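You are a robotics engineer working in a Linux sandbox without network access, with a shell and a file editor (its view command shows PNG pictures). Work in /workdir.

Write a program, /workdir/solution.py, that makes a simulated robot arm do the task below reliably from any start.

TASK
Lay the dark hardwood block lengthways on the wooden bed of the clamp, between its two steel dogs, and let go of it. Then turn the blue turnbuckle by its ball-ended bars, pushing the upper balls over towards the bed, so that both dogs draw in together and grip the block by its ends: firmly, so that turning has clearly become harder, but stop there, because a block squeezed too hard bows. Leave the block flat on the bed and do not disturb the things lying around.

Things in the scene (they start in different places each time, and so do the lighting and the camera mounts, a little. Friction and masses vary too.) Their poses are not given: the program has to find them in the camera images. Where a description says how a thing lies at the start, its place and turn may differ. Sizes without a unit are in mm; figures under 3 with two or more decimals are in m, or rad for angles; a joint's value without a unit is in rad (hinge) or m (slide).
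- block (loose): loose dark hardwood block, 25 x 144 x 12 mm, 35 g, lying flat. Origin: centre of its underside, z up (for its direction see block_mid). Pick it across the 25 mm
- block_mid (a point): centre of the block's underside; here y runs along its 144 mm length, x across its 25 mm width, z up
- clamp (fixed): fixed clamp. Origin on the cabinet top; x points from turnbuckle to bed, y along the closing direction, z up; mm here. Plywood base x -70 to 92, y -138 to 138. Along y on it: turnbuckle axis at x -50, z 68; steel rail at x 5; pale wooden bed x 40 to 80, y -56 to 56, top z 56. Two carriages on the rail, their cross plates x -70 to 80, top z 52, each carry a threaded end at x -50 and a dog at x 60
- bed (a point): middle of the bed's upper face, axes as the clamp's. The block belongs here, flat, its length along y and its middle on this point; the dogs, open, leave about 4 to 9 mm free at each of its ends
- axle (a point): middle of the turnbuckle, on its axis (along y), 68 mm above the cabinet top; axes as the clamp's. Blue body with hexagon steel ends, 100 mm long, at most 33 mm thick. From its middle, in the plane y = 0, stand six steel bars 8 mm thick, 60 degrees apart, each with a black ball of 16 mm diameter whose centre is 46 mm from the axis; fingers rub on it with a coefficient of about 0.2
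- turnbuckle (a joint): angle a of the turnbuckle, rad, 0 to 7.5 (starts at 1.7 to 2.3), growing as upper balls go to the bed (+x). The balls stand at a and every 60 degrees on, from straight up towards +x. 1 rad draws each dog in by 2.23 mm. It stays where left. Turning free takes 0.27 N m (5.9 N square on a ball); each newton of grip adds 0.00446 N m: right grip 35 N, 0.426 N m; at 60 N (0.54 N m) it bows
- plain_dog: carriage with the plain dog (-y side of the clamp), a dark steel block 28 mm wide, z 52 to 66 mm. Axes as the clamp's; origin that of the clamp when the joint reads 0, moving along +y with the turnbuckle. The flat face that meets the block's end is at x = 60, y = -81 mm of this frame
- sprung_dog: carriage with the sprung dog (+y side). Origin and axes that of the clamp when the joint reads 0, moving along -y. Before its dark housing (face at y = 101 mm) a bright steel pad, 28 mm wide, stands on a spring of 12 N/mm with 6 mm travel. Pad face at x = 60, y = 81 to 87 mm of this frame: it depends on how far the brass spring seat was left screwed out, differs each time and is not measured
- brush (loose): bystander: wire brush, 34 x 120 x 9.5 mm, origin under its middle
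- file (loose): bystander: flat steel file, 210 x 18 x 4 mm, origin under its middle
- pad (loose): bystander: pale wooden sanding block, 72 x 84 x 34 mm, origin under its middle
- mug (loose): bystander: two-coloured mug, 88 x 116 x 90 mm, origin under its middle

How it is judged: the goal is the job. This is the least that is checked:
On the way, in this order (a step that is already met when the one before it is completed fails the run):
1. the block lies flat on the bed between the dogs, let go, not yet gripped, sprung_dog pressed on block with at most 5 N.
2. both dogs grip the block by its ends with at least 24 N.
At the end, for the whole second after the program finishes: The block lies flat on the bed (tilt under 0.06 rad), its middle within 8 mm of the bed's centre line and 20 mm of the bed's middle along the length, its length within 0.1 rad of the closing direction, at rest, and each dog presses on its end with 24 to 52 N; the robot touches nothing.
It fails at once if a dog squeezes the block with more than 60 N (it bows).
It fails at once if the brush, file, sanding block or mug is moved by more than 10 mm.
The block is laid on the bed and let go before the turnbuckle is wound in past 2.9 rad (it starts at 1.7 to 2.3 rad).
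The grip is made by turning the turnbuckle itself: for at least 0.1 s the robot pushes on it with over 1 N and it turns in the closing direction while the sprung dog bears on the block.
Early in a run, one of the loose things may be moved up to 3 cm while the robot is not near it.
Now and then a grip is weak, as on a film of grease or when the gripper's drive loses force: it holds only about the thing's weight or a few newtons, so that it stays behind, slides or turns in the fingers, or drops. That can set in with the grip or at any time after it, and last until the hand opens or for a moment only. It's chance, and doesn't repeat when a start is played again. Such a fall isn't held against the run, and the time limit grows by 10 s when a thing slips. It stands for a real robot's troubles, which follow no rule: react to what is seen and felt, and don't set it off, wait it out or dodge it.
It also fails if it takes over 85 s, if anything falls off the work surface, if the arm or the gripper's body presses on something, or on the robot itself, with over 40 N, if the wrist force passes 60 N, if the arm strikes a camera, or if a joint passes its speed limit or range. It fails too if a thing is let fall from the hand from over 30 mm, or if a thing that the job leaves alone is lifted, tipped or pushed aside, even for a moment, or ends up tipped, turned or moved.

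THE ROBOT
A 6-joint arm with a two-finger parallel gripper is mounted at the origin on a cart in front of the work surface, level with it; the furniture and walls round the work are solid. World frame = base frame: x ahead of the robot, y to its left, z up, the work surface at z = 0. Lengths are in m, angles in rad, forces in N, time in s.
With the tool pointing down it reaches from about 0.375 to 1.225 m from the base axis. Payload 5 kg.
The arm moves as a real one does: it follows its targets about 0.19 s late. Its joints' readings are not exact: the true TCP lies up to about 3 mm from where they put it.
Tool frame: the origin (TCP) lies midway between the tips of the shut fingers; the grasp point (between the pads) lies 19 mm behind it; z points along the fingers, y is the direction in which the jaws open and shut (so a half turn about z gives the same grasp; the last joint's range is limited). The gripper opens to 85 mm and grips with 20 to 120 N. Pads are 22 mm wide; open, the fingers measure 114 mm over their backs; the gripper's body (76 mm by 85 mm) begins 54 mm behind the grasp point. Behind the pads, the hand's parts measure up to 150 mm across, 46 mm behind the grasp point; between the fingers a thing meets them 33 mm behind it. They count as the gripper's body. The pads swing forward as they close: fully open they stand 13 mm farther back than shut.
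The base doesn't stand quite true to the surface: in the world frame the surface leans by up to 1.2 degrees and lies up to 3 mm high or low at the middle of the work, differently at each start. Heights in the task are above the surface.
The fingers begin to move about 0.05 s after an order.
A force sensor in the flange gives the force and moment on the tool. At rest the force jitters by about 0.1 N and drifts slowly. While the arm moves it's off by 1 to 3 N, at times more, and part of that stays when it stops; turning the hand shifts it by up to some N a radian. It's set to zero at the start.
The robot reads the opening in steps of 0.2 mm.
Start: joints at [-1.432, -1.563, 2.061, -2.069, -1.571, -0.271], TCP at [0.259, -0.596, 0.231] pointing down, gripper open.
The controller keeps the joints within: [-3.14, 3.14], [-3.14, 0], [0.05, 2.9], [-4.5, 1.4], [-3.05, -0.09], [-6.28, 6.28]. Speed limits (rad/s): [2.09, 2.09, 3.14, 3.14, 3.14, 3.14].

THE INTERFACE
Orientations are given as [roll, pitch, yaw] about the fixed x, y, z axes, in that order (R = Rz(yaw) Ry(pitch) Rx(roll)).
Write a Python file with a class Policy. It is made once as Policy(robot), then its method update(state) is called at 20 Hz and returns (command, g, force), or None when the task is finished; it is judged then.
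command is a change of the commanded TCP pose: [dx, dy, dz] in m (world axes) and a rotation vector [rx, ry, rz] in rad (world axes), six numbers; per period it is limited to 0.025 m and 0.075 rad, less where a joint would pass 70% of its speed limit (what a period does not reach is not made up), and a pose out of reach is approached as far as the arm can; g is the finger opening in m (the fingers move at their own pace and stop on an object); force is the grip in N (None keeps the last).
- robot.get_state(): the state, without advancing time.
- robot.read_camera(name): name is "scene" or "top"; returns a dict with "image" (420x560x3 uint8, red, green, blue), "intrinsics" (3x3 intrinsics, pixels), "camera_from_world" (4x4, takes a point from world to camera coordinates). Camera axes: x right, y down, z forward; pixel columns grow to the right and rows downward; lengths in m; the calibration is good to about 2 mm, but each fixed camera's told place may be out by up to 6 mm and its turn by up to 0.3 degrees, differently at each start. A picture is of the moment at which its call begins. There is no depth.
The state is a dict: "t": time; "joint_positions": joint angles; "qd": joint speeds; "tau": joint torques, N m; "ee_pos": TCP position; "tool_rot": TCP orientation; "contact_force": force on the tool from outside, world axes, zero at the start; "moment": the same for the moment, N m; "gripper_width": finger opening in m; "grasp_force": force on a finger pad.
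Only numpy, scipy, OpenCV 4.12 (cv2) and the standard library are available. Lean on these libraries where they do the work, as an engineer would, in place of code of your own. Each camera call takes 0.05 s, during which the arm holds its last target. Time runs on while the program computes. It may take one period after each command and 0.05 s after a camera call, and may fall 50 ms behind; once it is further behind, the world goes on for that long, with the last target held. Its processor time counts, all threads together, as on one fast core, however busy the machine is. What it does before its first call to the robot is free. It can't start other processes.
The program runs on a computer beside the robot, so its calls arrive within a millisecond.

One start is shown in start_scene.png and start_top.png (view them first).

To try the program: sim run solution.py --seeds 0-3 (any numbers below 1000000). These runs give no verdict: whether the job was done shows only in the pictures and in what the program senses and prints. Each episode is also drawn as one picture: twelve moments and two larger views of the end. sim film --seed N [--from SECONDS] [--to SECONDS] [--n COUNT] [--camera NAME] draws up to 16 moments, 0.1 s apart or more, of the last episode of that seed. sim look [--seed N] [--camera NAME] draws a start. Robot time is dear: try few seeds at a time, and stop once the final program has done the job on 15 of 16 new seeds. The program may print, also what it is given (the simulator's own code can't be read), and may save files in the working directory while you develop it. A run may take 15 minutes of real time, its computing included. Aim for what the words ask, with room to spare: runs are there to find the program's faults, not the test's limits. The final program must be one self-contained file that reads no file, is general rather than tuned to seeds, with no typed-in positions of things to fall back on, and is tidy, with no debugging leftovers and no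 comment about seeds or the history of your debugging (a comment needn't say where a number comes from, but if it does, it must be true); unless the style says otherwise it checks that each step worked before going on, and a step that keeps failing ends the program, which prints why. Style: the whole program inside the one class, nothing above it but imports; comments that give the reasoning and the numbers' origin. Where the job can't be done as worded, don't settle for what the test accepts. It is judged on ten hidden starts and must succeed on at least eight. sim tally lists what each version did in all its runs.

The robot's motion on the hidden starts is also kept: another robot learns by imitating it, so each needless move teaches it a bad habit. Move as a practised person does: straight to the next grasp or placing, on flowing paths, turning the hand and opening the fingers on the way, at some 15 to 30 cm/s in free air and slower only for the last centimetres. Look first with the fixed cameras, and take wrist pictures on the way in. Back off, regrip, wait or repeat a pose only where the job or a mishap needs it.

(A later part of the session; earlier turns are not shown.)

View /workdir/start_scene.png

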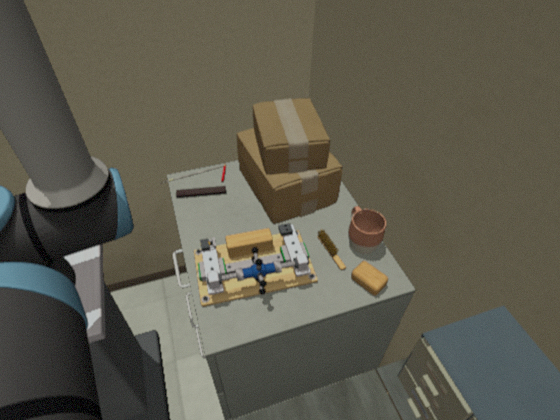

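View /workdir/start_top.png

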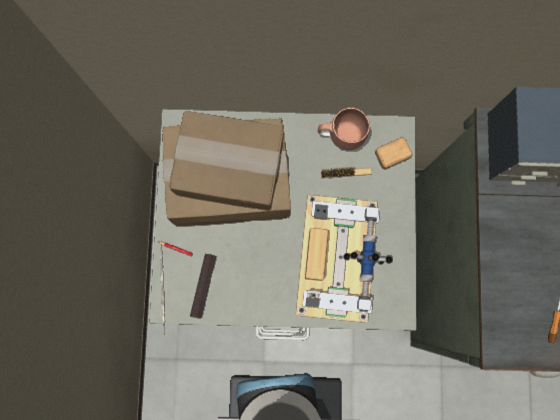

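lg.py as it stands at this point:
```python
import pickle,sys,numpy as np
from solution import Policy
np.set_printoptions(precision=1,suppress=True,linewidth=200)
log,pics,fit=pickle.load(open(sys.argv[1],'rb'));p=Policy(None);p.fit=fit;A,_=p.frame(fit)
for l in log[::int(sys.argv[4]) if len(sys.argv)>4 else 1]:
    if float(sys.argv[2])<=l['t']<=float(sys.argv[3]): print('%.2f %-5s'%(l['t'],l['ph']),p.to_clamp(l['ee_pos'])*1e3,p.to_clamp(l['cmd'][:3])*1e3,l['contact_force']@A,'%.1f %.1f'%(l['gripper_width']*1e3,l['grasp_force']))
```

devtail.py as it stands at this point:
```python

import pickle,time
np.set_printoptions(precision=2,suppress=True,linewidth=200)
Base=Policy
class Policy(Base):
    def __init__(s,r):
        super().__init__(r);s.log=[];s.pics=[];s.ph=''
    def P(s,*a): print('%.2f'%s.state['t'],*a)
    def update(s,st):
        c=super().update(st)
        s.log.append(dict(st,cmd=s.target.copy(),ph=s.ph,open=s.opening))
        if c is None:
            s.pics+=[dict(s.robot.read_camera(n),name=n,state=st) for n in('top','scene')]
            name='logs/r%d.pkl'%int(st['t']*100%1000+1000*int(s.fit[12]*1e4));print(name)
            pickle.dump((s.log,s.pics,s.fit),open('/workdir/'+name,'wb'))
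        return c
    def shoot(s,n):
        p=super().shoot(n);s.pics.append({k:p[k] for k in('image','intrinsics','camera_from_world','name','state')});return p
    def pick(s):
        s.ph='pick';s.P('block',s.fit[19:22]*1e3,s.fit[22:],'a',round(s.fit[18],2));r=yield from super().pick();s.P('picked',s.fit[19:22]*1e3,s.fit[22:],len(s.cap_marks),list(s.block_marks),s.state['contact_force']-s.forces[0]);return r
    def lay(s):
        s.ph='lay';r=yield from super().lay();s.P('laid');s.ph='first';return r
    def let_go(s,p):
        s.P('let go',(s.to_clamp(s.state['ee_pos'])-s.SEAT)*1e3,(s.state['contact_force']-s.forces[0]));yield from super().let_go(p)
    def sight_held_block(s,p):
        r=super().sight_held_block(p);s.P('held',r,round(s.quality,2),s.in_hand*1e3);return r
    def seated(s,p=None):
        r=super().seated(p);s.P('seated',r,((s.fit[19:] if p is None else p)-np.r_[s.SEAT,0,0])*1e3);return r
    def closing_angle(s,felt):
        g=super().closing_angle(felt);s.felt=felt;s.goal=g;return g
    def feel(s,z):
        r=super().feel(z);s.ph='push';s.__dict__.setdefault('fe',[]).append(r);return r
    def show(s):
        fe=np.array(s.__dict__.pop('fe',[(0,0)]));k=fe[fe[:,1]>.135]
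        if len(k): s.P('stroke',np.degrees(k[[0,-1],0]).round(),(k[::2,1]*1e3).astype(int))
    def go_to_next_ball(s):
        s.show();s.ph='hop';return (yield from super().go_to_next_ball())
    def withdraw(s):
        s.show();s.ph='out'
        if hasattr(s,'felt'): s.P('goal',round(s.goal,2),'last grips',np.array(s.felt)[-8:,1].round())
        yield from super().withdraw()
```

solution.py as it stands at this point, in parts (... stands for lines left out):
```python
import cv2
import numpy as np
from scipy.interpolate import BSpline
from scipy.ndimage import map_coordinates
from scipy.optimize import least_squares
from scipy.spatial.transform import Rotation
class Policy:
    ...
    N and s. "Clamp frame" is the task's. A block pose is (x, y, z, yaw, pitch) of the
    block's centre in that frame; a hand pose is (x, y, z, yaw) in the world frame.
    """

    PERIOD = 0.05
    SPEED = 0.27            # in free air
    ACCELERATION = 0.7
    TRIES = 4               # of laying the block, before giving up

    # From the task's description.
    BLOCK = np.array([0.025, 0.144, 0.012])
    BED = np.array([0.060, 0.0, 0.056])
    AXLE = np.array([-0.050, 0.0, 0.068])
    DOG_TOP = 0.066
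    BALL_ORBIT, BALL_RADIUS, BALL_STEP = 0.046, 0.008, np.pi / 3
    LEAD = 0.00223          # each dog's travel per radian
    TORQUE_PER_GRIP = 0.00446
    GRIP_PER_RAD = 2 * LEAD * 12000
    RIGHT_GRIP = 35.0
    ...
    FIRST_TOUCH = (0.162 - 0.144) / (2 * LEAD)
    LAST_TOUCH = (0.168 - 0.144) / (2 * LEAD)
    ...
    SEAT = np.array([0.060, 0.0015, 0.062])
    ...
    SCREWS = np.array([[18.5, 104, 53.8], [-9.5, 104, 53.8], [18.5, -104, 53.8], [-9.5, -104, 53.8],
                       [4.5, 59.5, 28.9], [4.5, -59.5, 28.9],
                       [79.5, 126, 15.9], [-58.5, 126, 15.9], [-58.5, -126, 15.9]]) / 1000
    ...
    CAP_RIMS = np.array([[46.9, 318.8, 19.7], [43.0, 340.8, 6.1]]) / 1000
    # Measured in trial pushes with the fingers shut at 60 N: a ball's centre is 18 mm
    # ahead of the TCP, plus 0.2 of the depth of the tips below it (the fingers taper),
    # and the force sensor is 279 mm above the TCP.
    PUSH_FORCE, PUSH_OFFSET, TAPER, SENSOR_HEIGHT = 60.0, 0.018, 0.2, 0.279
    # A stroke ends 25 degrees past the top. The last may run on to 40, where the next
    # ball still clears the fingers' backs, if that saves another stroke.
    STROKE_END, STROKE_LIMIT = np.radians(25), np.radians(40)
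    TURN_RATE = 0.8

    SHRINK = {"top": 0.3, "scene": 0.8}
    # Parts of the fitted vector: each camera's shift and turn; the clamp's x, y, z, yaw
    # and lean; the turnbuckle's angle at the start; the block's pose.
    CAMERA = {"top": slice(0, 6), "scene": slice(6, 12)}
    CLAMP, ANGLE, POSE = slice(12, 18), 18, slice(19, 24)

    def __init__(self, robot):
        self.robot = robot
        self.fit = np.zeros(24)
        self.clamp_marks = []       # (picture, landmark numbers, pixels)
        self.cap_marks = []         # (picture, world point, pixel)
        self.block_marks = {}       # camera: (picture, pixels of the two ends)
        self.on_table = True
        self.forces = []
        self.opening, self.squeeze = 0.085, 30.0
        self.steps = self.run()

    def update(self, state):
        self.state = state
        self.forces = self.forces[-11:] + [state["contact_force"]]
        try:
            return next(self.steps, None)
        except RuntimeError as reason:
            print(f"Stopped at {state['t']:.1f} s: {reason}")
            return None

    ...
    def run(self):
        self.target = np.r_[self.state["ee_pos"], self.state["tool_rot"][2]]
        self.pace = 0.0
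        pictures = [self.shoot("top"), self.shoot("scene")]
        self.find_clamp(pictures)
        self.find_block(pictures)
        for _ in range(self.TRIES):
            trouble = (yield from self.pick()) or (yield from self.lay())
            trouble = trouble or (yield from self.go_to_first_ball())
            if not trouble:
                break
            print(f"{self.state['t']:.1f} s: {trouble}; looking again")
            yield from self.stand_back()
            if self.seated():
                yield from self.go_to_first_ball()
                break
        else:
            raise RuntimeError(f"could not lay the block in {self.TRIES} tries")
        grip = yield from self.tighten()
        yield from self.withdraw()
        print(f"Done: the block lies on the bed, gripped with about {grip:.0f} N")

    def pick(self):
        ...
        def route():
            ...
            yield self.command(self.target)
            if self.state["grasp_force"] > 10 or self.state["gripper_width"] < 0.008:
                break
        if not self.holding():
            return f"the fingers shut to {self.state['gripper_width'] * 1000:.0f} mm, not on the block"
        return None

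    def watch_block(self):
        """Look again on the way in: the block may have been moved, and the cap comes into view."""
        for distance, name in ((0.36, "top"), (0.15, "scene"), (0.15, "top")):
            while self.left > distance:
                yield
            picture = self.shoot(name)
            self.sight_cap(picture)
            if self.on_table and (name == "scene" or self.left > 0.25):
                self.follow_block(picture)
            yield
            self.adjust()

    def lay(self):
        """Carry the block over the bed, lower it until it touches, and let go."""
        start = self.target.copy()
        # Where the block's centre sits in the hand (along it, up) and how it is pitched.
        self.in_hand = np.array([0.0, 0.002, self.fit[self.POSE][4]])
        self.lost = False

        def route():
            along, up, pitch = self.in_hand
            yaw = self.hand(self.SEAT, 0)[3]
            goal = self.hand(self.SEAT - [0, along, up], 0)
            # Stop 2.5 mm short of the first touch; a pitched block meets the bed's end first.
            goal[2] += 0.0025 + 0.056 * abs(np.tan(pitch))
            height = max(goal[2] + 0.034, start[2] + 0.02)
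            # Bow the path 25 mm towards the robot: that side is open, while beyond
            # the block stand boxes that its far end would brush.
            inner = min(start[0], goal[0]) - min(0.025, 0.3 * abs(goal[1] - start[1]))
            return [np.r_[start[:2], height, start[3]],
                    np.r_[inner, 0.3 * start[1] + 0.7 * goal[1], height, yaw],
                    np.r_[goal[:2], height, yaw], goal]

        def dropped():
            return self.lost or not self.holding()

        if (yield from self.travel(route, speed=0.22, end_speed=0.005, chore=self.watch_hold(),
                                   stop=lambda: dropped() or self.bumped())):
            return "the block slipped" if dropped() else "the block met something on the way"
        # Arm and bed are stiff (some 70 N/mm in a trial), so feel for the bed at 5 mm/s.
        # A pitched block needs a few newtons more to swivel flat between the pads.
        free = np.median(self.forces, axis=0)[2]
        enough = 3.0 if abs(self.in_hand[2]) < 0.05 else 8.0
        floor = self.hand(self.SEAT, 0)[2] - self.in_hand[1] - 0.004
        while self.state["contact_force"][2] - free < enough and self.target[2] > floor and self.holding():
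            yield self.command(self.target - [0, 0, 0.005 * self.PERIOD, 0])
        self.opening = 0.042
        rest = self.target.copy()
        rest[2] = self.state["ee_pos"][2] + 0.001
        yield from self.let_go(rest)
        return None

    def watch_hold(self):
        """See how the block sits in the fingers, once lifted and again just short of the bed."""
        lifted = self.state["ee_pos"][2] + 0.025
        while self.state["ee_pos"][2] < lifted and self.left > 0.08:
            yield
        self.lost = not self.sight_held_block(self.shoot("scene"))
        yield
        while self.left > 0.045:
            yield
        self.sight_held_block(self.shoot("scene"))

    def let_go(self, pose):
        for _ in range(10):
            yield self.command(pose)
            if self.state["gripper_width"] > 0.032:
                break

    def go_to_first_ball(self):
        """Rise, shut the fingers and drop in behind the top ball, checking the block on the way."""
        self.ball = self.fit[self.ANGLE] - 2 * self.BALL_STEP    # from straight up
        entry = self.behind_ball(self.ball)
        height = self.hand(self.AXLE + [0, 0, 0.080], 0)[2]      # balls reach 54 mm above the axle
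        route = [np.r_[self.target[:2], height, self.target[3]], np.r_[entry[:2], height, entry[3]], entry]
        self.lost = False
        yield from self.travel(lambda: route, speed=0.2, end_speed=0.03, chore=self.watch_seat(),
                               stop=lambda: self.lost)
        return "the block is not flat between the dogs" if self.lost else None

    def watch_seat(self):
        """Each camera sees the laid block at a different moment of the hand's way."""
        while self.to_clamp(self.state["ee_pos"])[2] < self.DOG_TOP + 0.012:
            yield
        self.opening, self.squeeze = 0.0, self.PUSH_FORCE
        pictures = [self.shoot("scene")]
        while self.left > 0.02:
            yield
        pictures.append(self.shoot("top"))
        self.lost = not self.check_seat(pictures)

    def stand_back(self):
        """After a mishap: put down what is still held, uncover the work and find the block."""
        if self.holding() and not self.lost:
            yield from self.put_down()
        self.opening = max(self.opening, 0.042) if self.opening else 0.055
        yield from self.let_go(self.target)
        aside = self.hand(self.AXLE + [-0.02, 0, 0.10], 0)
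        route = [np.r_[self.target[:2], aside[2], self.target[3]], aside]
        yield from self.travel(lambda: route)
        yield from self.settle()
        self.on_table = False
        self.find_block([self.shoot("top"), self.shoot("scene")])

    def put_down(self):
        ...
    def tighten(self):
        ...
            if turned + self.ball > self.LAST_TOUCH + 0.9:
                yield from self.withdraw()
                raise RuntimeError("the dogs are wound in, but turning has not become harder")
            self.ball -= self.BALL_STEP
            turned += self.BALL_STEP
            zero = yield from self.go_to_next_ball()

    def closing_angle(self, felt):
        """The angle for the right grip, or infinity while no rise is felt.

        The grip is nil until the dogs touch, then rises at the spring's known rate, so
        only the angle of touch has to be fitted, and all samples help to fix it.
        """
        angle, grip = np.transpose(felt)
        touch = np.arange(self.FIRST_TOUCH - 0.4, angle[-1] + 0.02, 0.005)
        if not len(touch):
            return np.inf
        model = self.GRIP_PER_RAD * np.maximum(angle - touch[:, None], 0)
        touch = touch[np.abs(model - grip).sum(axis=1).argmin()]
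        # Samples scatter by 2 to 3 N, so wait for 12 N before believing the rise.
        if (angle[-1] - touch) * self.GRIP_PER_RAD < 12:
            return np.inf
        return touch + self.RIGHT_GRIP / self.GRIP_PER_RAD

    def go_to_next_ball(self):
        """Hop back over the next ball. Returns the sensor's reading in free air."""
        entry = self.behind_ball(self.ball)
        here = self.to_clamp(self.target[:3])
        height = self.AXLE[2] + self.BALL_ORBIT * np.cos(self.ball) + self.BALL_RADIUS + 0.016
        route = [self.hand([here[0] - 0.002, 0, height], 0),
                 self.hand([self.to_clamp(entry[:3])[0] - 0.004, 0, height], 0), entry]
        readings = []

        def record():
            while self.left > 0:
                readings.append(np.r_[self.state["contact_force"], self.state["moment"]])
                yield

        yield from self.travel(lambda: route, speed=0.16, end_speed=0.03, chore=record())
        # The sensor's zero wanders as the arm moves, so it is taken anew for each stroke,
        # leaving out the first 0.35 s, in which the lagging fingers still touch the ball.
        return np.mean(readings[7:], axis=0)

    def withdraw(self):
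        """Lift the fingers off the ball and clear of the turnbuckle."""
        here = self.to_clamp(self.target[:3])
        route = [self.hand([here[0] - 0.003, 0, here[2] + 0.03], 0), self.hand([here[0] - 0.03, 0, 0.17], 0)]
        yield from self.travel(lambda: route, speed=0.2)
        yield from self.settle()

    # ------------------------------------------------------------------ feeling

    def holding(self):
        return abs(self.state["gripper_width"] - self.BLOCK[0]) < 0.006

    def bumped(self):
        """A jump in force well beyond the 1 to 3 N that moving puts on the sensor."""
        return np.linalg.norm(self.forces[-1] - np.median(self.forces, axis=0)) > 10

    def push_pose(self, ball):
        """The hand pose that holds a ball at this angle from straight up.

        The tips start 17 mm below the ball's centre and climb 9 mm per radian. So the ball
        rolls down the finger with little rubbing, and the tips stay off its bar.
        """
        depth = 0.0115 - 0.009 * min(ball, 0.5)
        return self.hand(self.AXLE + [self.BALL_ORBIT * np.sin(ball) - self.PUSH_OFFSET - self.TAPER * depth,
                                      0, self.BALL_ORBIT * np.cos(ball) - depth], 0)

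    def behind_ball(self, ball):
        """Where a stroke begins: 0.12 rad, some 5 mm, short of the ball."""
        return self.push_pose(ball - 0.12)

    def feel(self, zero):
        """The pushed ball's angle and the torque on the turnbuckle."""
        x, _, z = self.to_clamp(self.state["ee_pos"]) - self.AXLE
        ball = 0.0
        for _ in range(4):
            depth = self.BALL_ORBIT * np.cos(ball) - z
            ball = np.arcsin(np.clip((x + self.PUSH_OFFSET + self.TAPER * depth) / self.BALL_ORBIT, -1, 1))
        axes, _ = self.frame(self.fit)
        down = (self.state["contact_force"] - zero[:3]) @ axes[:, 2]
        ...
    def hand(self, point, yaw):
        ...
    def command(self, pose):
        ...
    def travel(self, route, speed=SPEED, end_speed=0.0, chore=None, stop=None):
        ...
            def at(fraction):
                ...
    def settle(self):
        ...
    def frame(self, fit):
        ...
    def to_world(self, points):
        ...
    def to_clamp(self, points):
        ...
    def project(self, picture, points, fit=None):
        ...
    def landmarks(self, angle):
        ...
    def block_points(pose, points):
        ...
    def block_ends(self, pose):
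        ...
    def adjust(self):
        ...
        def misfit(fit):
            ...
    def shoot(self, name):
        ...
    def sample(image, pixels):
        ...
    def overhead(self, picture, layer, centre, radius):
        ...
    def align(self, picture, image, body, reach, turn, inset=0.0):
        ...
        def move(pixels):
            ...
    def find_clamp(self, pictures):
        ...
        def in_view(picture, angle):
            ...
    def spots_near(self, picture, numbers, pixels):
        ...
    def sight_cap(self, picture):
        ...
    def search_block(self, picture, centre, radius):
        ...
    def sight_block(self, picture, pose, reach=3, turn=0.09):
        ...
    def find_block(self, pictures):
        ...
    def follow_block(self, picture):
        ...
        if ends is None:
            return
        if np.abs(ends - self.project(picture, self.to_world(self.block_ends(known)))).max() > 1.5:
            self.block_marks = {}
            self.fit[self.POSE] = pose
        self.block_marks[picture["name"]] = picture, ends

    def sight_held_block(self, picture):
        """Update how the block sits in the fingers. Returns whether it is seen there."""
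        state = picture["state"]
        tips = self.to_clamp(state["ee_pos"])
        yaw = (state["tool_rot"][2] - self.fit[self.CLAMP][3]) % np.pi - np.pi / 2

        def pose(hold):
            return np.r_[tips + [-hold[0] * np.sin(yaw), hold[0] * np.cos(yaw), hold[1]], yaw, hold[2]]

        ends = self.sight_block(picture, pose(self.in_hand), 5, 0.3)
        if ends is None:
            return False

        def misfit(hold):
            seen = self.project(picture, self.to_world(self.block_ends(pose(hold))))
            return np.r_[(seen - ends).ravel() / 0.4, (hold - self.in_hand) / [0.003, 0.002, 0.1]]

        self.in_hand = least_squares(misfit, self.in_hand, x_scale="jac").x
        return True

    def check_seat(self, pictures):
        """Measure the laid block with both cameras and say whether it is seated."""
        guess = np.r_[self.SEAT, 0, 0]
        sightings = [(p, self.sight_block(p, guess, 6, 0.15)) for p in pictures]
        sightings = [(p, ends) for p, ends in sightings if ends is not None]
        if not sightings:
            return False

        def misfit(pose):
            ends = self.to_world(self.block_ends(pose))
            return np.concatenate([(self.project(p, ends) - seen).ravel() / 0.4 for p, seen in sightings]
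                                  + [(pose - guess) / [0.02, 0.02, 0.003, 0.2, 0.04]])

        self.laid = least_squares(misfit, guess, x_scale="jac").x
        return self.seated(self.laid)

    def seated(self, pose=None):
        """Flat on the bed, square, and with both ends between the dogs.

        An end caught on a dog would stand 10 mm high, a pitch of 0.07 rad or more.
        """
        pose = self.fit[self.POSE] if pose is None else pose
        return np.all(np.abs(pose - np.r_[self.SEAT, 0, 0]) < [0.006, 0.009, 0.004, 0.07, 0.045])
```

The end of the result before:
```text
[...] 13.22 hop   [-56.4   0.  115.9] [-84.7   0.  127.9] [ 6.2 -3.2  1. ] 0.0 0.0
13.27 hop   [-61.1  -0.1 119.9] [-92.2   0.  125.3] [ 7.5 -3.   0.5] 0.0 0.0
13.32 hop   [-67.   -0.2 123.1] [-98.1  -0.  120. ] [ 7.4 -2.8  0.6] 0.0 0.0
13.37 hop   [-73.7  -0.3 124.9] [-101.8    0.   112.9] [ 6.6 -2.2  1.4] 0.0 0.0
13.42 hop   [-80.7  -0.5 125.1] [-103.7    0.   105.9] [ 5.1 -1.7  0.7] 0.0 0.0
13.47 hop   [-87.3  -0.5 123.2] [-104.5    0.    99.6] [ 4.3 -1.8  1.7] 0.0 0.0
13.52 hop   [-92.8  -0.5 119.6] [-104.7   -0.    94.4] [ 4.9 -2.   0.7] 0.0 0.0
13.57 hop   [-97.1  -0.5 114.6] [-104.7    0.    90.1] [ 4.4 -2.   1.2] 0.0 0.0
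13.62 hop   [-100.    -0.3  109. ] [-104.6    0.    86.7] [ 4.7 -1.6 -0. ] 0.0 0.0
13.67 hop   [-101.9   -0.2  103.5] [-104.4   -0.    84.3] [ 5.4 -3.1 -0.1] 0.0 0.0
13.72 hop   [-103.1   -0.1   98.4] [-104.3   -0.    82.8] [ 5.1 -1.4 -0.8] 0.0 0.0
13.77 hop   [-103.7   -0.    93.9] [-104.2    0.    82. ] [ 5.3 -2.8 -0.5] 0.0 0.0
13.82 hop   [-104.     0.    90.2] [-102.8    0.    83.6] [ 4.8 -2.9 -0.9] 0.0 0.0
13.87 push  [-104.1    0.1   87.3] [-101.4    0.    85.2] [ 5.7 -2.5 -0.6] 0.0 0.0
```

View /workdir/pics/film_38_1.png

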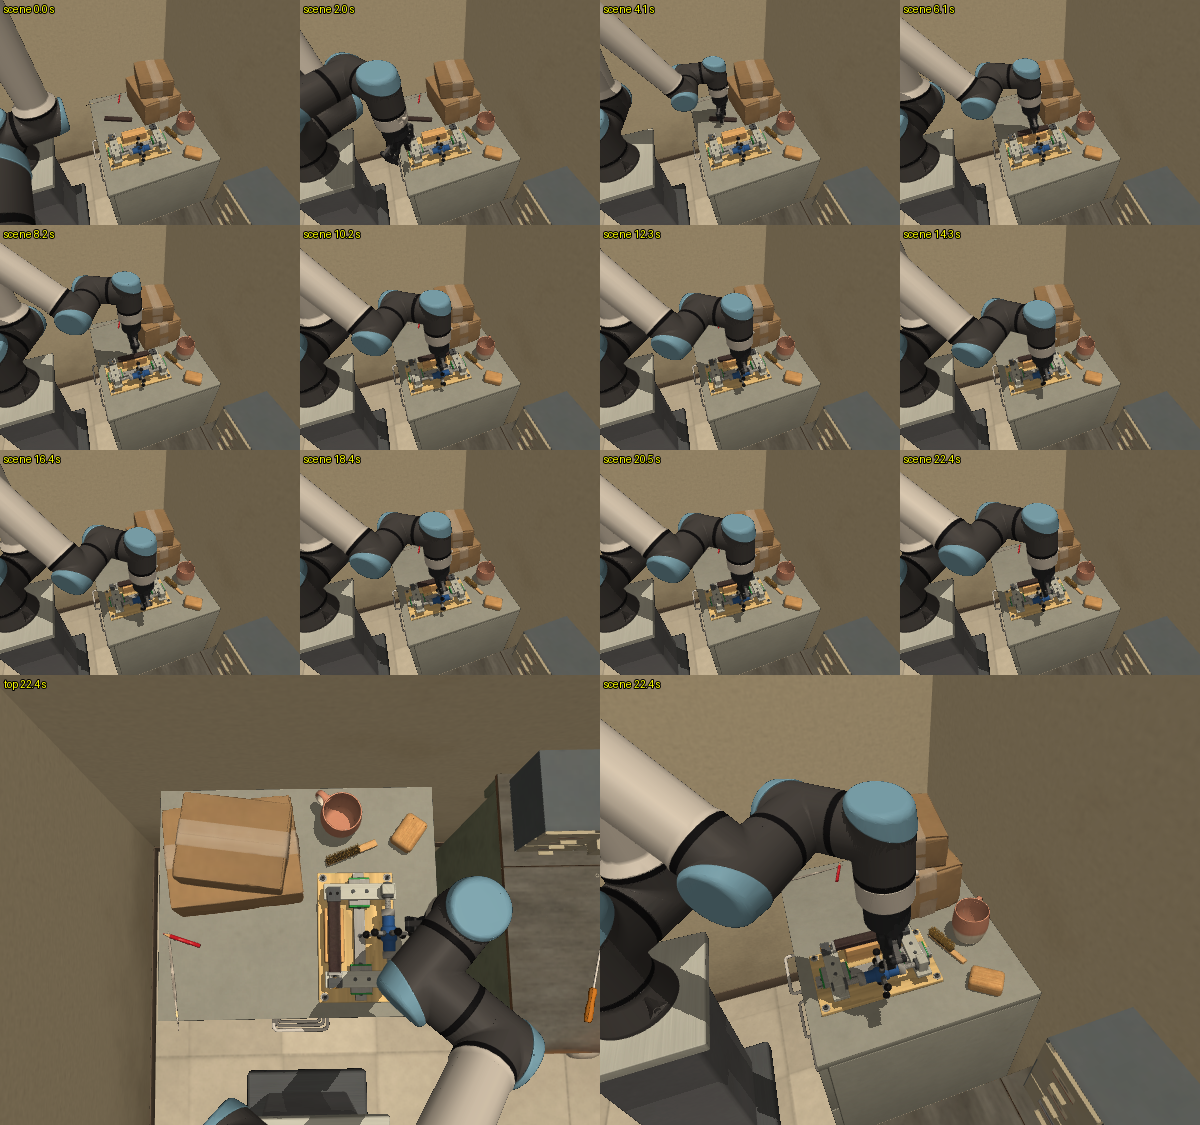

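```bash
cd /workdir; python3 - <<'E'
s=open('solution.py').read()
def between(a,b,new):
    global s
    i=s.index(a);j=s.index(b,i);s=s[:i]+new+s[j:]
def rep(a,b):
    global s
    assert a in s,a
    s=s.replace(a,b)
rep('self.forces = []','self.wrenches = []          # the last 0.6 s of force and moment')
rep('self.forces = self.forces[-11:] + [state["contact_force"]]','self.wrenches = self.wrenches[-11:] + [np.r_[state["contact_force"], state["moment"]]]')
between("        for _ in range(self.TRIES):","    def watch_block",'''        placed = False
        for _ in range(self.TRIES):
            trouble = None
            if not placed and not self.holding():
                trouble = yield from self.pick()
            if not placed and not trouble:
                trouble = yield from self.lay()
            if not trouble:
                trouble = yield from self.go_to_first_ball()
            if not trouble:
                break
            print(f"{self.state['t']:.1f} s: {trouble}")
            placed = not self.holding() and (yield from self.look_again())
        else:
            raise RuntimeError(f"could not lay the block in {self.TRIES} tries")
        grip = yield from self.tighten()
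        yield from self.withdraw()
        if not self.check_seat([self.shoot("top"), self.shoot("scene")]):
            raise RuntimeError("the dogs grip, but the block is not seen flat between them")
        print(f"Done: the block lies on the bed, gripped with about {grip:.0f} N")

    def pick(self):
        """Fly to the block and shut the fingers on it. Returns what went wrong, if anything."""
        start = self.target.copy()
        # 55 mm leaves 15 mm on each side of the block, and keeps the tips drawn back
        # about 4 mm until the arm has stopped. On the clamp there is less room.
        self.opening, self.squeeze = (0.055 if self.on_table else 0.038), self.HOLD_FORCE
        short = 0.0 if self.on_table else 0.020

        def route():
            pose = self.fit[self.POSE]
            # The tips end 2 mm below the block's centre, 4 mm above what it lies on.
            goal = self.hand(pose[:3] + [0, 0, short - 0.002], pose[3])
            over = np.r_[goal[:2], max(goal[2] + 0.04, min(0.115, start[2])), goal[3]]
            way = np.linalg.norm((over - start)[:2])
            if way < 0.1:
                return [over, goal]
            # Stay above the balls (122 mm high) until 12 cm from the block.
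            near = over + (start - over) * min(0.12 / way, 0.5)
            near[2] = min(0.16, start[2])
            return [near, over, goal]

        chore = self.watch_block() if not self.cap_marks else None
        if (yield from self.travel(route, chore=chore, stop=self.bumped)):
            return "the fingers met something on the way down"
        if short:
            yield from self.feel_down(self.target[2] - short, 0.008, 3.0)
        yield from self.settle()
        self.opening = 0.0
        for _ in range(20):
            yield self.command(self.target)
            if self.state["grasp_force"] > 0.8 * self.HOLD_FORCE or self.state["gripper_width"] < 0.008:
                break
        if not self.holding():
            return f"the fingers shut to {self.state['gripper_width'] * 1000:.0f} mm, not on the block"
        # Where the block's centre sits in the hand (along it, up) and how it is pitched.
        pose = self.fit[self.POSE]
        self.in_hand = np.array([0.0, pose[2] - self.to_clamp(self.state["ee_pos"])[2], pose[4]])
        return None

''')
rep('if self.on_table and (name == "scene" or self.left > 0.25):','if name == "scene" or self.left > 0.25:     # later the wrist hides it from above')
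between("    def lay(self):","    def go_to_first_ball",'''    def lay(self):
        """Carry the block over the bed, lower it until it touches, and let go."""
        start = self.target.copy()

        def route():
            along, up, pitch = self.in_hand
            goal = self.hand(self.SEAT - [0, along, up], 0)
            # Stop 2.5 mm short of the first touch; a pitched block meets the bed's end first.
            goal[2] += 0.0025 + 0.056 * abs(np.tan(pitch))
            # Carry it low, so that a slip does little harm: 25 mm above the dogs.
            height = max(goal[2] + 0.033, start[2] + 0.02)
            # Boxes stand beyond the block. Until it nears the bed, its far end is kept
            # 8 mm nearer to the robot than it lay.
            inner = min(goal[0], start[0] - 0.008 - self.BLOCK[1] / 2 * (1 - abs(np.cos(start[3]))))
            bend = [np.r_[inner, 0.3 * start[1] + 0.7 * goal[1], height, goal[3]]]
            return [np.r_[start[:2], height, start[3]], *(bend if abs(goal[1] - start[1]) > 0.06 else []),
                    np.r_[goal[:2], height, goal[3]], goal + [0, 0, 0.012, 0], goal]

        def mishap():
            # Shutting the fingers jolts the sensor, so bumps count once the block is up.
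            return not self.holding() or (self.state["ee_pos"][2] > start[2] + 0.02 and self.bumped())

        if (yield from self.travel(route, speed=0.22, end_speed=0.005, chore=self.watch_hold(), stop=mishap)):
            return "the block met something on the way" if self.holding() else "the block slipped out"
        # A weak grip lets the block slide at about 2 N, so the touch is light; but a pitched
        # block needs some newtons to swivel flat between the pads.
        floor = self.hand(self.SEAT, 0)[2] - self.in_hand[1] - 0.004
        yield from self.feel_down(floor, 0.005, 1.5 if abs(self.in_hand[2]) < 0.05 else 8.0)
        yield from self.let_go()
        return None

    def watch_hold(self):
        """See how the block sits in the fingers, once lifted and again just short of the bed."""
        lifted = self.state["ee_pos"][2] + 0.025
        while self.state["ee_pos"][2] < lifted and self.left > 0.08:
            yield
        if self.left > 0.08:
            self.sight_held_block(self.shoot("scene"))
        while self.left > 0.035:
            yield
        self.sight_held_block(self.shoot("scene"))

    def let_go(self):
        self.opening = 0.042
        for _ in range(10):
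            yield self.command(self.target)
            if self.state["gripper_width"] > 0.030:
                break

''')
between("        self.ball = self.fit[self.ANGLE] - 2","    def watch_seat",'''        # Take the ball that stands between 50 degrees before the top and 10 past it.
        self.ball = (self.fit[self.ANGLE] + np.radians(50)) % self.BALL_STEP - np.radians(50)
        entry = self.push_pose(self.ball - self.RUN_UP)
        height = self.hand(self.AXLE + [0, 0, 0.078], 0)[2]      # balls reach 54 mm above the axle
        route = [np.r_[self.target[:2], height, self.target[3]], np.r_[entry[:2], height, entry[3]], entry]
        self.astray = False
        yield from self.travel(lambda: route, speed=0.2, end_speed=0.03, chore=self.watch_seat(),
                               stop=lambda: self.astray)
        return "the block is not flat between the dogs" if self.astray else None

''')
rep("self.lost = not self.check_seat","self.astray = not self.check_seat")
between("    def stand_back","    def closing_angle",'''    def look_again(self):
        """Find the block after a mishap. Returns whether it already lies right."""
        yield from self.let_go()
        here = self.to_clamp(self.state["ee_pos"])
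        # Over the open surface it is enough to lift the hand out of the scene camera's way.
        if here[0] > 0.16:
            yield from self.travel(lambda: [self.target_over(here, 0.085)])
            yield from self.settle()
            self.on_table, self.block_marks = True, {}
            self.fit[self.POSE] = np.r_[here[:2], self.BLOCK[2] / 2, 0, 0]
            self.follow_block(self.shoot("scene"))
            if self.block_marks:
                self.adjust()
                return False
        # Else it may lie at any height, and both cameras need a free view.
        route = [self.target_over(here, 0.16), self.hand([-0.07, 0, 0.16], 0)]
        yield from self.travel(lambda: route)
        yield from self.settle()
        self.on_table = False
        self.find_block([self.shoot("top"), self.shoot("scene")])
        return self.seated(self.fit[self.POSE])

    def target_over(self, point, height):
        return np.r_[self.to_world([*point[:2], height]), self.target[3]]

    def tighten(self):
        """Push ball after ball over the top until the dogs grip. Returns the grip."""
        self.turned = self.fit[self.ANGLE] - self.ball      # the turnbuckle's angle less the ball's
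        self.free, self.loaded = [], []                     # samples of (ball, torque) and (angle, grip)
        self.goal = np.inf
        while True:
            trouble = yield from self.stroke()
            # The arm gives a little, so the ball may stop up to 0.1 rad short.
            if not trouble and self.turned + self.ball > self.goal - 0.1:
                return self.RIGHT_GRIP + (self.turned + self.ball - self.goal) * self.GRIP_PER_RAD
            if self.turned + self.ball > self.LAST_TOUCH + 1.0:
                trouble = "the dogs are wound in, but turning has not become harder"
            if trouble:
                yield from self.withdraw()
                raise RuntimeError(trouble)
            self.ball -= self.BALL_STEP
            self.turned += self.BALL_STEP
            yield from self.go_to_next_ball()

    def stroke(self):
        """Push one ball along its arc, to the stroke's end or to the right grip."""
        order, touches, waited = self.ball - self.RUN_UP, 0, 0
        while True:
            # Arm and fingers give about 0.03 rad under the push.
            last = self.goal - self.turned < self.STROKE_LIMIT
            end = self.goal - self.turned + 0.03 if last else self.STROKE_END
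            waited += order >= end
            if waited > (6 if last else 2):      # periods for the lagging arm to get there
                return None if touches else "the fingers missed the ball"
            order = max(order, min(order + self.TURN_RATE * self.PERIOD, end))
            yield self.command(self.push_pose(order))
            # The sensor's zero wanders as the arm moves, so take it in each run-up.
            if not touches:
                zero = np.mean(self.wrenches[-9:-2], axis=0)
            ball, torque = self.feel(zero)
            if np.linalg.norm(self.state["contact_force"] - zero[:3]) > 30:
                return "the turnbuckle is jammed"
            # Half the free torque of 0.27 N m means the fingers are on the ball.
            if torque < 0.135:
                continue
            self.ball, touches = ball, touches + 1
            # Leave out the jolt of meeting the ball, and the slowing at the end.
            if touches <= 2 or waited > 2:
                continue
            if self.turned + self.STROKE_END < self.FIRST_TOUCH:
                self.free.append((ball, torque))
            else:
                # Comparing with a free stroke at the same ball angle cancels this
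                # clamp's friction and the small errors of the lever arms.
                easy = np.polyval(np.polyfit(*np.transpose(self.free), 1), ball)
                self.loaded.append((self.turned + ball, (torque - easy) / self.TORQUE_PER_GRIP))
                self.goal = self.closing_angle(self.loaded)

''')
between("    def go_to_next_ball","    def withdraw",'''    def go_to_next_ball(self):
        """Hop back over the next ball, 16 mm above it since the lagging arm cuts corners."""
        entry = self.push_pose(self.ball - self.RUN_UP)
        height = self.AXLE[2] + self.BALL_ORBIT * np.cos(self.ball) + self.BALL_RADIUS + 0.016
        route = [self.hand([self.to_clamp(self.target[:3])[0] - 0.002, 0, height], 0),
                 self.hand([self.to_clamp(entry[:3])[0] - 0.004, 0, height], 0), entry]
        yield from self.travel(lambda: route, speed=0.16, end_speed=0.03)

''')
between("    def holding","    def push_pose",'''    def holding(self):
        return self.opening == 0 and abs(self.state["gripper_width"] - self.BLOCK[0]) < 0.006

    def bumped(self):
        """A jump in force well beyond the 1 to 3 N that moving puts on the sensor."""
        return np.linalg.norm((self.wrenches[-1] - np.median(self.wrenches, axis=0))[:3]) > 10

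    def feel_down(self, floor, speed, enough):
        """Sink until something bears up on the hand, or to the floor height, and stop there.

        Arm and clamp are stiff (some 70 N/mm in a trial), hence only millimetres a second.
        """
        free = []
        while self.target[2] > floor:
            up = [wrench[2] for wrench in self.wrenches[-2:]]
            # The zero settles as the arm slows down, so it is learnt in the first 0.4 s.
            if len(free) < 8:
                free.append(up[1])
            rise = np.array(up) - np.median(free)
            if rise[1] > enough + 2.5 or rise.min() > enough:
                yield self.command(np.r_[self.target[:2], self.state["ee_pos"][2] + 0.0007, self.target[3]])
                return
            yield self.command(self.target - [0, 0, speed * self.PERIOD, 0])

''')
between("    def behind_ball","    def feel(","")
rep("    TURN_RATE = 0.8\n","    TURN_RATE = 0.8\n    RUN_UP = 0.12           # a stroke begins this angle, some 5 mm, short of the ball\n")
rep("    TRIES = 4               # of laying the block, before giving up\n","    TRIES = 5               # of laying the block, before giving up\n    HOLD_FORCE = 25.0       # ample for 35 g, and lets the block slide rather than jam\n")
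rep("self.opening, self.squeeze = 0.085, 30.0","self.opening, self.squeeze = 0.085, self.HOLD_FORCE")
rep("pose(self.in_hand), 5, 0.3)\n        if ends is None:\n            return False","pose(self.in_hand), 5, 0.45)\n        if ends is None:\n            return")
rep("x_scale=\"jac\").x\n        return True\n","x_scale=\"jac\").x\n")
rep("Update how the block sits in the fingers. Returns whether it is seen there.","Update how the block sits in the fingers: a weak grip lets it slide or pitch.")
rep('''        self.laid = least_squares(misfit, guess, x_scale="jac").x
        return self.seated(self.laid)

    def seated(self, pose=None):''','''        return self.seated(least_squares(misfit, guess, x_scale="jac").x)

    def seated(self, pose):''')
rep("        pose = self.fit[self.POSE] if pose is None else pose\n","")
open('solution.py','w').write(s)
s=open('devtail.py').read()
rep("s.state['contact_force']-s.forces[0]);return r","(s.wrenches[-1]-s.wrenches[0])[:3]);return r")
between("    def let_go","    def sight_held",'''    def let_go(s):
        s.P('let go',(s.to_clamp(s.state['ee_pos'])-s.SEAT)*1e3,(s.wrenches[-1]-s.wrenches[0])[:3],round(s.state['grasp_force']));yield from super().let_go()
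''')
between("    def closing_angle","    def feel(","")
rep("if hasattr(s,'felt'): s.P('goal',round(s.goal,2),'last grips',np.array(s.felt)[-8:,1].round())","L=np.array(s.loaded);k=L[L[:,1]>6];s.P('goal',round(s.goal,2),'end',round(s.turned+s.ball,2),'slope',np.polyfit(*k.T,1)[0].round(),'last grips',L[-6:,1].round(),'free rms',L[L[:,0]<s.goal-.7,1].std().round(1),L[L[:,0]<s.goal-.7,1].mean().round(1))")
rep("        s.log.append(","        c=s.spoil(c)\n        s.log.append(")
s+='''    def spoil(s,c): return c
'''
open('devtail.py','w').write(s)
open('droptail.py','w').write('''
    def spoil(s,c):
        if c is None: return c
        if not hasattr(s,'at'): s.at=[.2,.13,.115,.1,.09,.08,.072,.065][int(s.fit[12]*1e5)%8];s.n=0;s.P('drop at',s.at)
        q=s.to_clamp(s.state['ee_pos'])
        if s.ph=='lay' and (s.n or q[0]<s.at and q[2]>.02) and s.n<4:
            s.n+=1;return c[0],.031,c[2]
        return c
    def tighten(s):
        raise RuntimeError('test over')
        yield
''')
E
cat solution.py devtail.py > dev.py; cat dev.py droptail.py > drop.py; sim run drop.py --seeds 2-9 | grep -v drawn
```

```text
seed 2: stopped at 6.87 s: the force at the wrist passed 60 N (6.87 s, 0.17 s of it while the program computed)
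  peaks (forces smoothed over 0.04 s; joint_speed as a share of its limit): {'wrist_N': 63.55, 'joint_speed': 0.43}
  printed:
    0.00 block [303.33  88.53   6.05] [0.67 0.  ] a 2.02
    0.00 drop at 0.072
    4.62 picked [315.2   75.19   6.05] [ 0.67 -0.  ] 3 ['top', 'scene'] [-7.44 -0.07 14.82]
    5.07 held None 0.75 [ 0.05  2.88 -0.13]
    6.42 held None 0.92 [ 1.14  4.33 -0.15]
seed 3: stopped at 12.07 s: the program stopped with an error, or used up its computing time (12.07 s, 0.17 s of it while the program computed)
  peaks (forces smoothed over 0.04 s; joint_speed as a share of its limit): {'wrist_N': 12.92, 'joint_speed': 0.36}
  printed:
    Traceback (most recent call last):
      File "/workdir/drop.py", line 789, in update
        c=super().update(st)
      File "/workdir/drop.py", line 88, in update
        return next(self.steps, None)
      File "/workdir/drop.py", line 113, in run
        placed = not self.holding() and (yield from self.look_again())
                                         ^^^^^^^^^^^^^^^^^^^^^^^^^^^^
      File "/workdir/drop.py", line 251, in look_again
        yield from self.travel(lambda: [self.target_over(here, 0.085)])
      File "/workdir/drop.py", line 435, in travel
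        path = BSpline(knots, corners, 2)(np.linspace(0, 1, 120))
               ~~~~~~~^^^^^^^^^^^^^^^^^^^
    ValueError: Need at least 6 knots for degree 2
    0.00 block [229.15  -1.83   6.03] [-0.64  0.  ] a 1.74
    0.00 drop at 0.2
    4.17 picked [220.47 -22.41   6.02] [-0.64  0.  ] 3 ['top', 'scene'] [-6.86  2.03 14.21]
    4.62 held None 0.78 [ 1.21 -0.07 -3.35]
    5.33 laid
    5.3 s: the block slipped out
    5.33 let go [77.49 -8.97 35.23] [ 0.02 -1.94  1.32] 0
    7.12 seated False [ 116.18  -17.58  -37.16 -477.28  -41.36]
    7.12 block [176.18 -16.08  24.84] [-0.48 -0.04] a 1.74
    11.78 picked [176.18 -16.08  24.84] [-0.48 -0.04] 3 ['top'] [ 0.03 -0.08 -0.49]
    11.8 s: the fingers shut to 2 mm, not on the block
    11.78 let go [116.18 -17.13 -39.49] [ 0.03 -0.08 -0.49] 0
seed 4: stopped at 6.06 s: the force at the wrist passed 60 N (6.06 s, 0.17 s of it while the program computed)
  peaks (forces smoothed over 0.04 s; joint_speed as a share of its limit): {'wrist_N': 70.62, 'joint_speed': 0.36}
  printed:
    0.00 block [228.74  53.65   6.01] [ 0.05 -0.  ] a 2.19
    0.00 drop at 0.08
    4.33 picked [219.32  37.38   6.  ] [ 0.05 -0.  ] 3 ['scene'] [-6.22  0.18 12.93]
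    4.78 held None 0.8 [-0.09  0.81 -4.65]
    5.58 held None 0.88 [-1.43  0.99  4.9 ]
seed 5: stopped at 6.22 s: the force at the wrist passed 60 N (6.22 s, 0.18 s of it while the program computed)
  peaks (forces smoothed over 0.04 s; joint_speed as a share of its limit): {'wrist_N': 69.46, 'joint_speed': 0.34}
  printed:
    0.00 block [207.53  89.94   6.04] [ 0.4 -0. ] a 1.71
    0.00 drop at 0.08
    4.38 picked [207.5   90.01   6.03] [ 0.4 -0. ] 3 ['top', 'scene'] [-7.68  1.32 15.6 ]
    4.83 held None 0.84 [-0.22  1.45 12.65]
    5.78 held None 0.86 [0.49 1.96 2.89]
seed 6: ran (18.07 s, 0.23 s of it while the program computed)
  peaks (forces smoothed over 0.04 s; joint_speed as a share of its limit): {'wrist_N': 24.97, 'joint_speed': 0.39}
  printed:
    0.00 block [347.48  93.16   6.01] [-0.02  0.  ] a 2.29
    0.00 drop at 0.115
    4.58 picked [346.5   69.86   6.  ] [-0.02  0.  ] 3 ['scene'] [-5.76 -0.43 11.44]
    5.03 held None 0.88 [-0.23  1.49  0.02]
    6.33 held None 0.91 [-1.49 -4.33 -5.17]
    6.67 laid
    6.7 s: the block slipped out
    6.67 let go [ 1.97  2.59 17.74] [ 1.84 -0.53 -1.79] 0
    8.28 seated False [ 74.97  18.13 -56.59 -68.46  28.79]
    8.28 block [134.97  19.63   5.41] [-0.07  0.03] a 2.29
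    12.68 picked [134.97  19.63   5.41] [-0.07  0.03] 3 ['top', 'scene'] [-9.66  3.48 22.16]
    13.12 held None 0.86 [0.38 1.33 3.17]
    13.57 held None 0.89 [-0.61  1.35  2.99]
    14.88 let go [-0.04  0.49 -2.19] [-9.12  3.94 19.09] 27
    14.97 laid
    16.38 seated True [-0.67  0.81 -0.84  2.57  3.24]
    Stopped at 16.7 s: test over
    logs/r5206667.pkl
seed 7: ran (17.72 s, 0.22 s of it while the program computed)
  peaks (forces smoothed over 0.04 s; joint_speed as a share of its limit): {'wrist_N': 19.52, 'joint_speed': 0.38}
  printed:
    0.00 block [290.94 109.47   6.02] [ 0.18 -0.  ] a 1.87
    0.00 drop at 0.09
    4.67 picked [283.3  123.12   6.  ] [ 0.18 -0.  ] 3 ['scene'] [-7.29  0.74 16.17]
    5.12 held None 0.8 [-0.07  2.18 -0.08]
    6.37 held None 0.89 [  0.37  -2.67 -18.43]
    6.72 laid
    6.7 s: the block slipped out
    6.72 let go [ 0.85  0.92 14.03] [0.37 0.89 0.17] 0
    8.32 seated False [13.78 25.68  5.69 17.49 94.6 ]
    8.32 block [73.78 27.18 67.69] [0.02 0.09] a 1.86
    12.42 picked [73.78 27.18 67.69] [0.02 0.09] 3 ['top', 'scene'] [-3.72  1.07  8.31]
    12.82 held None 0.83 [-0.54  2.85 71.54]
    14.72 let go [-0.02  0.49 -2.32] [-8.83  3.16 16.94] 31
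    14.82 laid
    16.07 seated True [ 0.59 -0.42  0.2  -5.58 -5.68]
    Stopped at 16.3 s: test over
    logs/r5083631.pkl
seed 8: ran (17.62 s, 0.23 s of it while the program computed)
  peaks (forces smoothed over 0.04 s; joint_speed as a share of its limit): {'wrist_N': 21.1, 'joint_speed': 0.42}
  printed:
    0.00 block [289.67  62.47   6.02] [0.33 0.  ] a 1.77
    0.00 drop at 0.115
    4.57 picked [291.38  47.11   6.  ] [0.33 0.  ] 3 ['top', 'scene'] [-3.95 -0.42  8.68]
    5.02 held None 0.75 [  0.17   1.12 -11.57]
    6.17 held None 0.84 [ -0.04  -1.19 -16.55]
    6.52 laid
    6.5 s: the block slipped out
    6.52 let go [ 0.29  1.84 16.09] [ 1.85 -0.08 -0.83] 0
    8.07 seated False [ 88.56  13.6  -55.74 -28.24   5.11]
    8.07 block [148.56  15.1    6.26] [-0.03  0.01] a 1.77
    12.57 picked [148.56  15.1    6.26] [-0.03  0.01] 3 ['top', 'scene'] [-6.01  2.34 14.55]
    13.03 held None 0.83 [-0.49  1.04  4.95]
    13.47 held None 0.81 [-0.15  2.45  9.88]
    14.57 let go [-1.19  0.61 -1.33] [-11.85   4.98  22.46] 27
    14.68 laid
    15.93 seated True [-0.93  0.51 -0.25 -1.73 -5.74]
    Stopped at 16.2 s: test over
    logs/r5292622.pkl
seed 9: ran (17.0 s, 0.25 s of it while the program computed)
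  peaks (forces smoothed over 0.04 s; joint_speed as a share of its limit): {'wrist_N': 59.87, 'joint_speed': 0.39}
  printed:
    0.00 block [305.46  58.89   6.03] [-0.02  0.  ] a 2.13
    0.00 drop at 0.08
    4.59 picked [311.61  39.32   6.03] [-0.01  0.  ] 3 ['top', 'scene'] [-5.85 -0.56 13.01]
    5.04 held None 0.91 [0.39 1.29 0.28]
    6.19 held None 0.92 [0.84 1.77 0.4 ]
    6.64 laid
    6.6 s: the block slipped out
    6.64 let go [ 0.62 -0.53  6.94] [-0.29  1.02  0.42] 0
    8.19 seated False [  6.23   2.2   -0.23 -17.75  -3.95]
    8.19 block [66.23  3.7  61.77] [-0.02 -0.  ] a 2.12
    12.25 picked [66.23  3.7  61.77] [-0.02 -0.  ] 3 ['top', 'scene'] [-7.03  3.17 15.41]
    12.60 held None 0.81 [-0.65  0.74 -4.22]
    14.05 let go [-0.07  0.53 -2.21] [-7.26  6.25 20.39] 27
    14.15 laid
    15.30 seated True [-0.41  0.63 -0.02 -1.89 -6.06]
    Stopped at 15.6 s: test over
    logs/r5239560.pkl
8 run
```

View /workdir/pics/film_40_3.png

```bash
cd /workdir; ls -t pics | head -12; python3 lg.py logs/r5239560.pkl 5.9 7
```

```text
The path /workdir/pics/film_40_3.png does not exist. Please provide a valid path.
```

```text
film_46_9.png
film_46_8.png
film_46_7.png
film_46_6.png
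film_46_5.png
film_46_4.png
film_46_3.png
film_46_2.png
film_38_1.png
film_38_0.png
S.png
film_36_5.png
5.94 lay   [143.3  48.4  96.5] [97.1 29.9 96.4] [ 3.5  1.8 -0.6] 24.1 24.6
5.99 lay   [132.9  45.6  96.5] [88.4 23.2 96.2] [ 4.4  0.3 -0.5] 24.1 24.6
6.04 lay   [122.8  41.8  96.6] [80.  16.8 95.6] [ 3.2  0.5 -1. ] 24.1 24.6
6.09 lay   [113.   37.2  96.6] [72.5 11.1 94.5] [ 3.4  0.2 -0.6] 24.1 24.6
6.14 lay   [103.7  31.8  96.5] [65.9  6.  92.6] [ 3.2  0.2 -1.2] 24.1 24.6
6.19 lay   [94.7 26.1 96.3] [60.8  1.9 88.8] [ 4.4  0.9 -1. ] 24.1 24.6
6.29 lay   [78.9 15.1 94.8] [59.9  1.  75.9] [ 2.5  0.6 -0.6] 24.1 24.6
6.34 lay   [73.3 11.1 93.7] [60.   0.9 71.5] [ 3.6  1.5 -0.6] 24.1 24.7
6.39 lay   [68.6  7.5 91.2] [60.   0.9 68. ] [3.2 1.3 0.8] 29.9 0.0
6.44 lay   [65.1  4.8 86.4] [60.   0.8 65.5] [ 2.5  1.  -0.4] 30.9 0.0
6.49 lay   [62.9  3.2 81. ] [60.   0.8 64. ] [ 3.9 -0.8 -0.1] 30.9 0.0
6.54 lay   [61.7  2.3 76.1] [60.   0.7 63.2] [ 4.4 -0.1 -1. ] 30.9 0.0
6.59 lay   [61.   1.7 72. ] [61.   1.7 72. ] [21.4  8.3 31. ] 25.1 16.6
6.64 first [60.6  1.  69.2] [61.   1.7 72. ] [ 4.3  0.7 -0.6] 17.7 0.0
6.69 first [60.8  0.8 68.1] [61.   1.7 72. ] [31.7 29.4 68.8] 14.0 38.2
6.74 first [60.4  0.9 69. ] [61.   1.7 72. ] [-0.8  1.2  6.2] 20.0 3.2
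6.79 first [60.5  1.1 69.9] [61.   1.7 72. ] [ 3.7  1.3 -0.5] 27.4 0.0
6.84 first [60.7  1.4 70.6] [61.   1.7 73.7] [ 3.5  1.2 -0.1] 34.8 0.0
6.89 first [60.8  1.5 71.1] [60.9  1.7 77.2] [ 3.3  1.1 -0.3] 41.4 0.0
6.94 first [60.9  1.6 71.6] [60.5  1.7 82.5] [ 2.7  1.1 -0.5] 42.0 0.0
6.99 first [61.   1.7 72.6] [59.5  1.6 89.4] [ 3.3  1.8 -0.7] 42.0 0.0
```

View /workdir/pics/film_46_3.png

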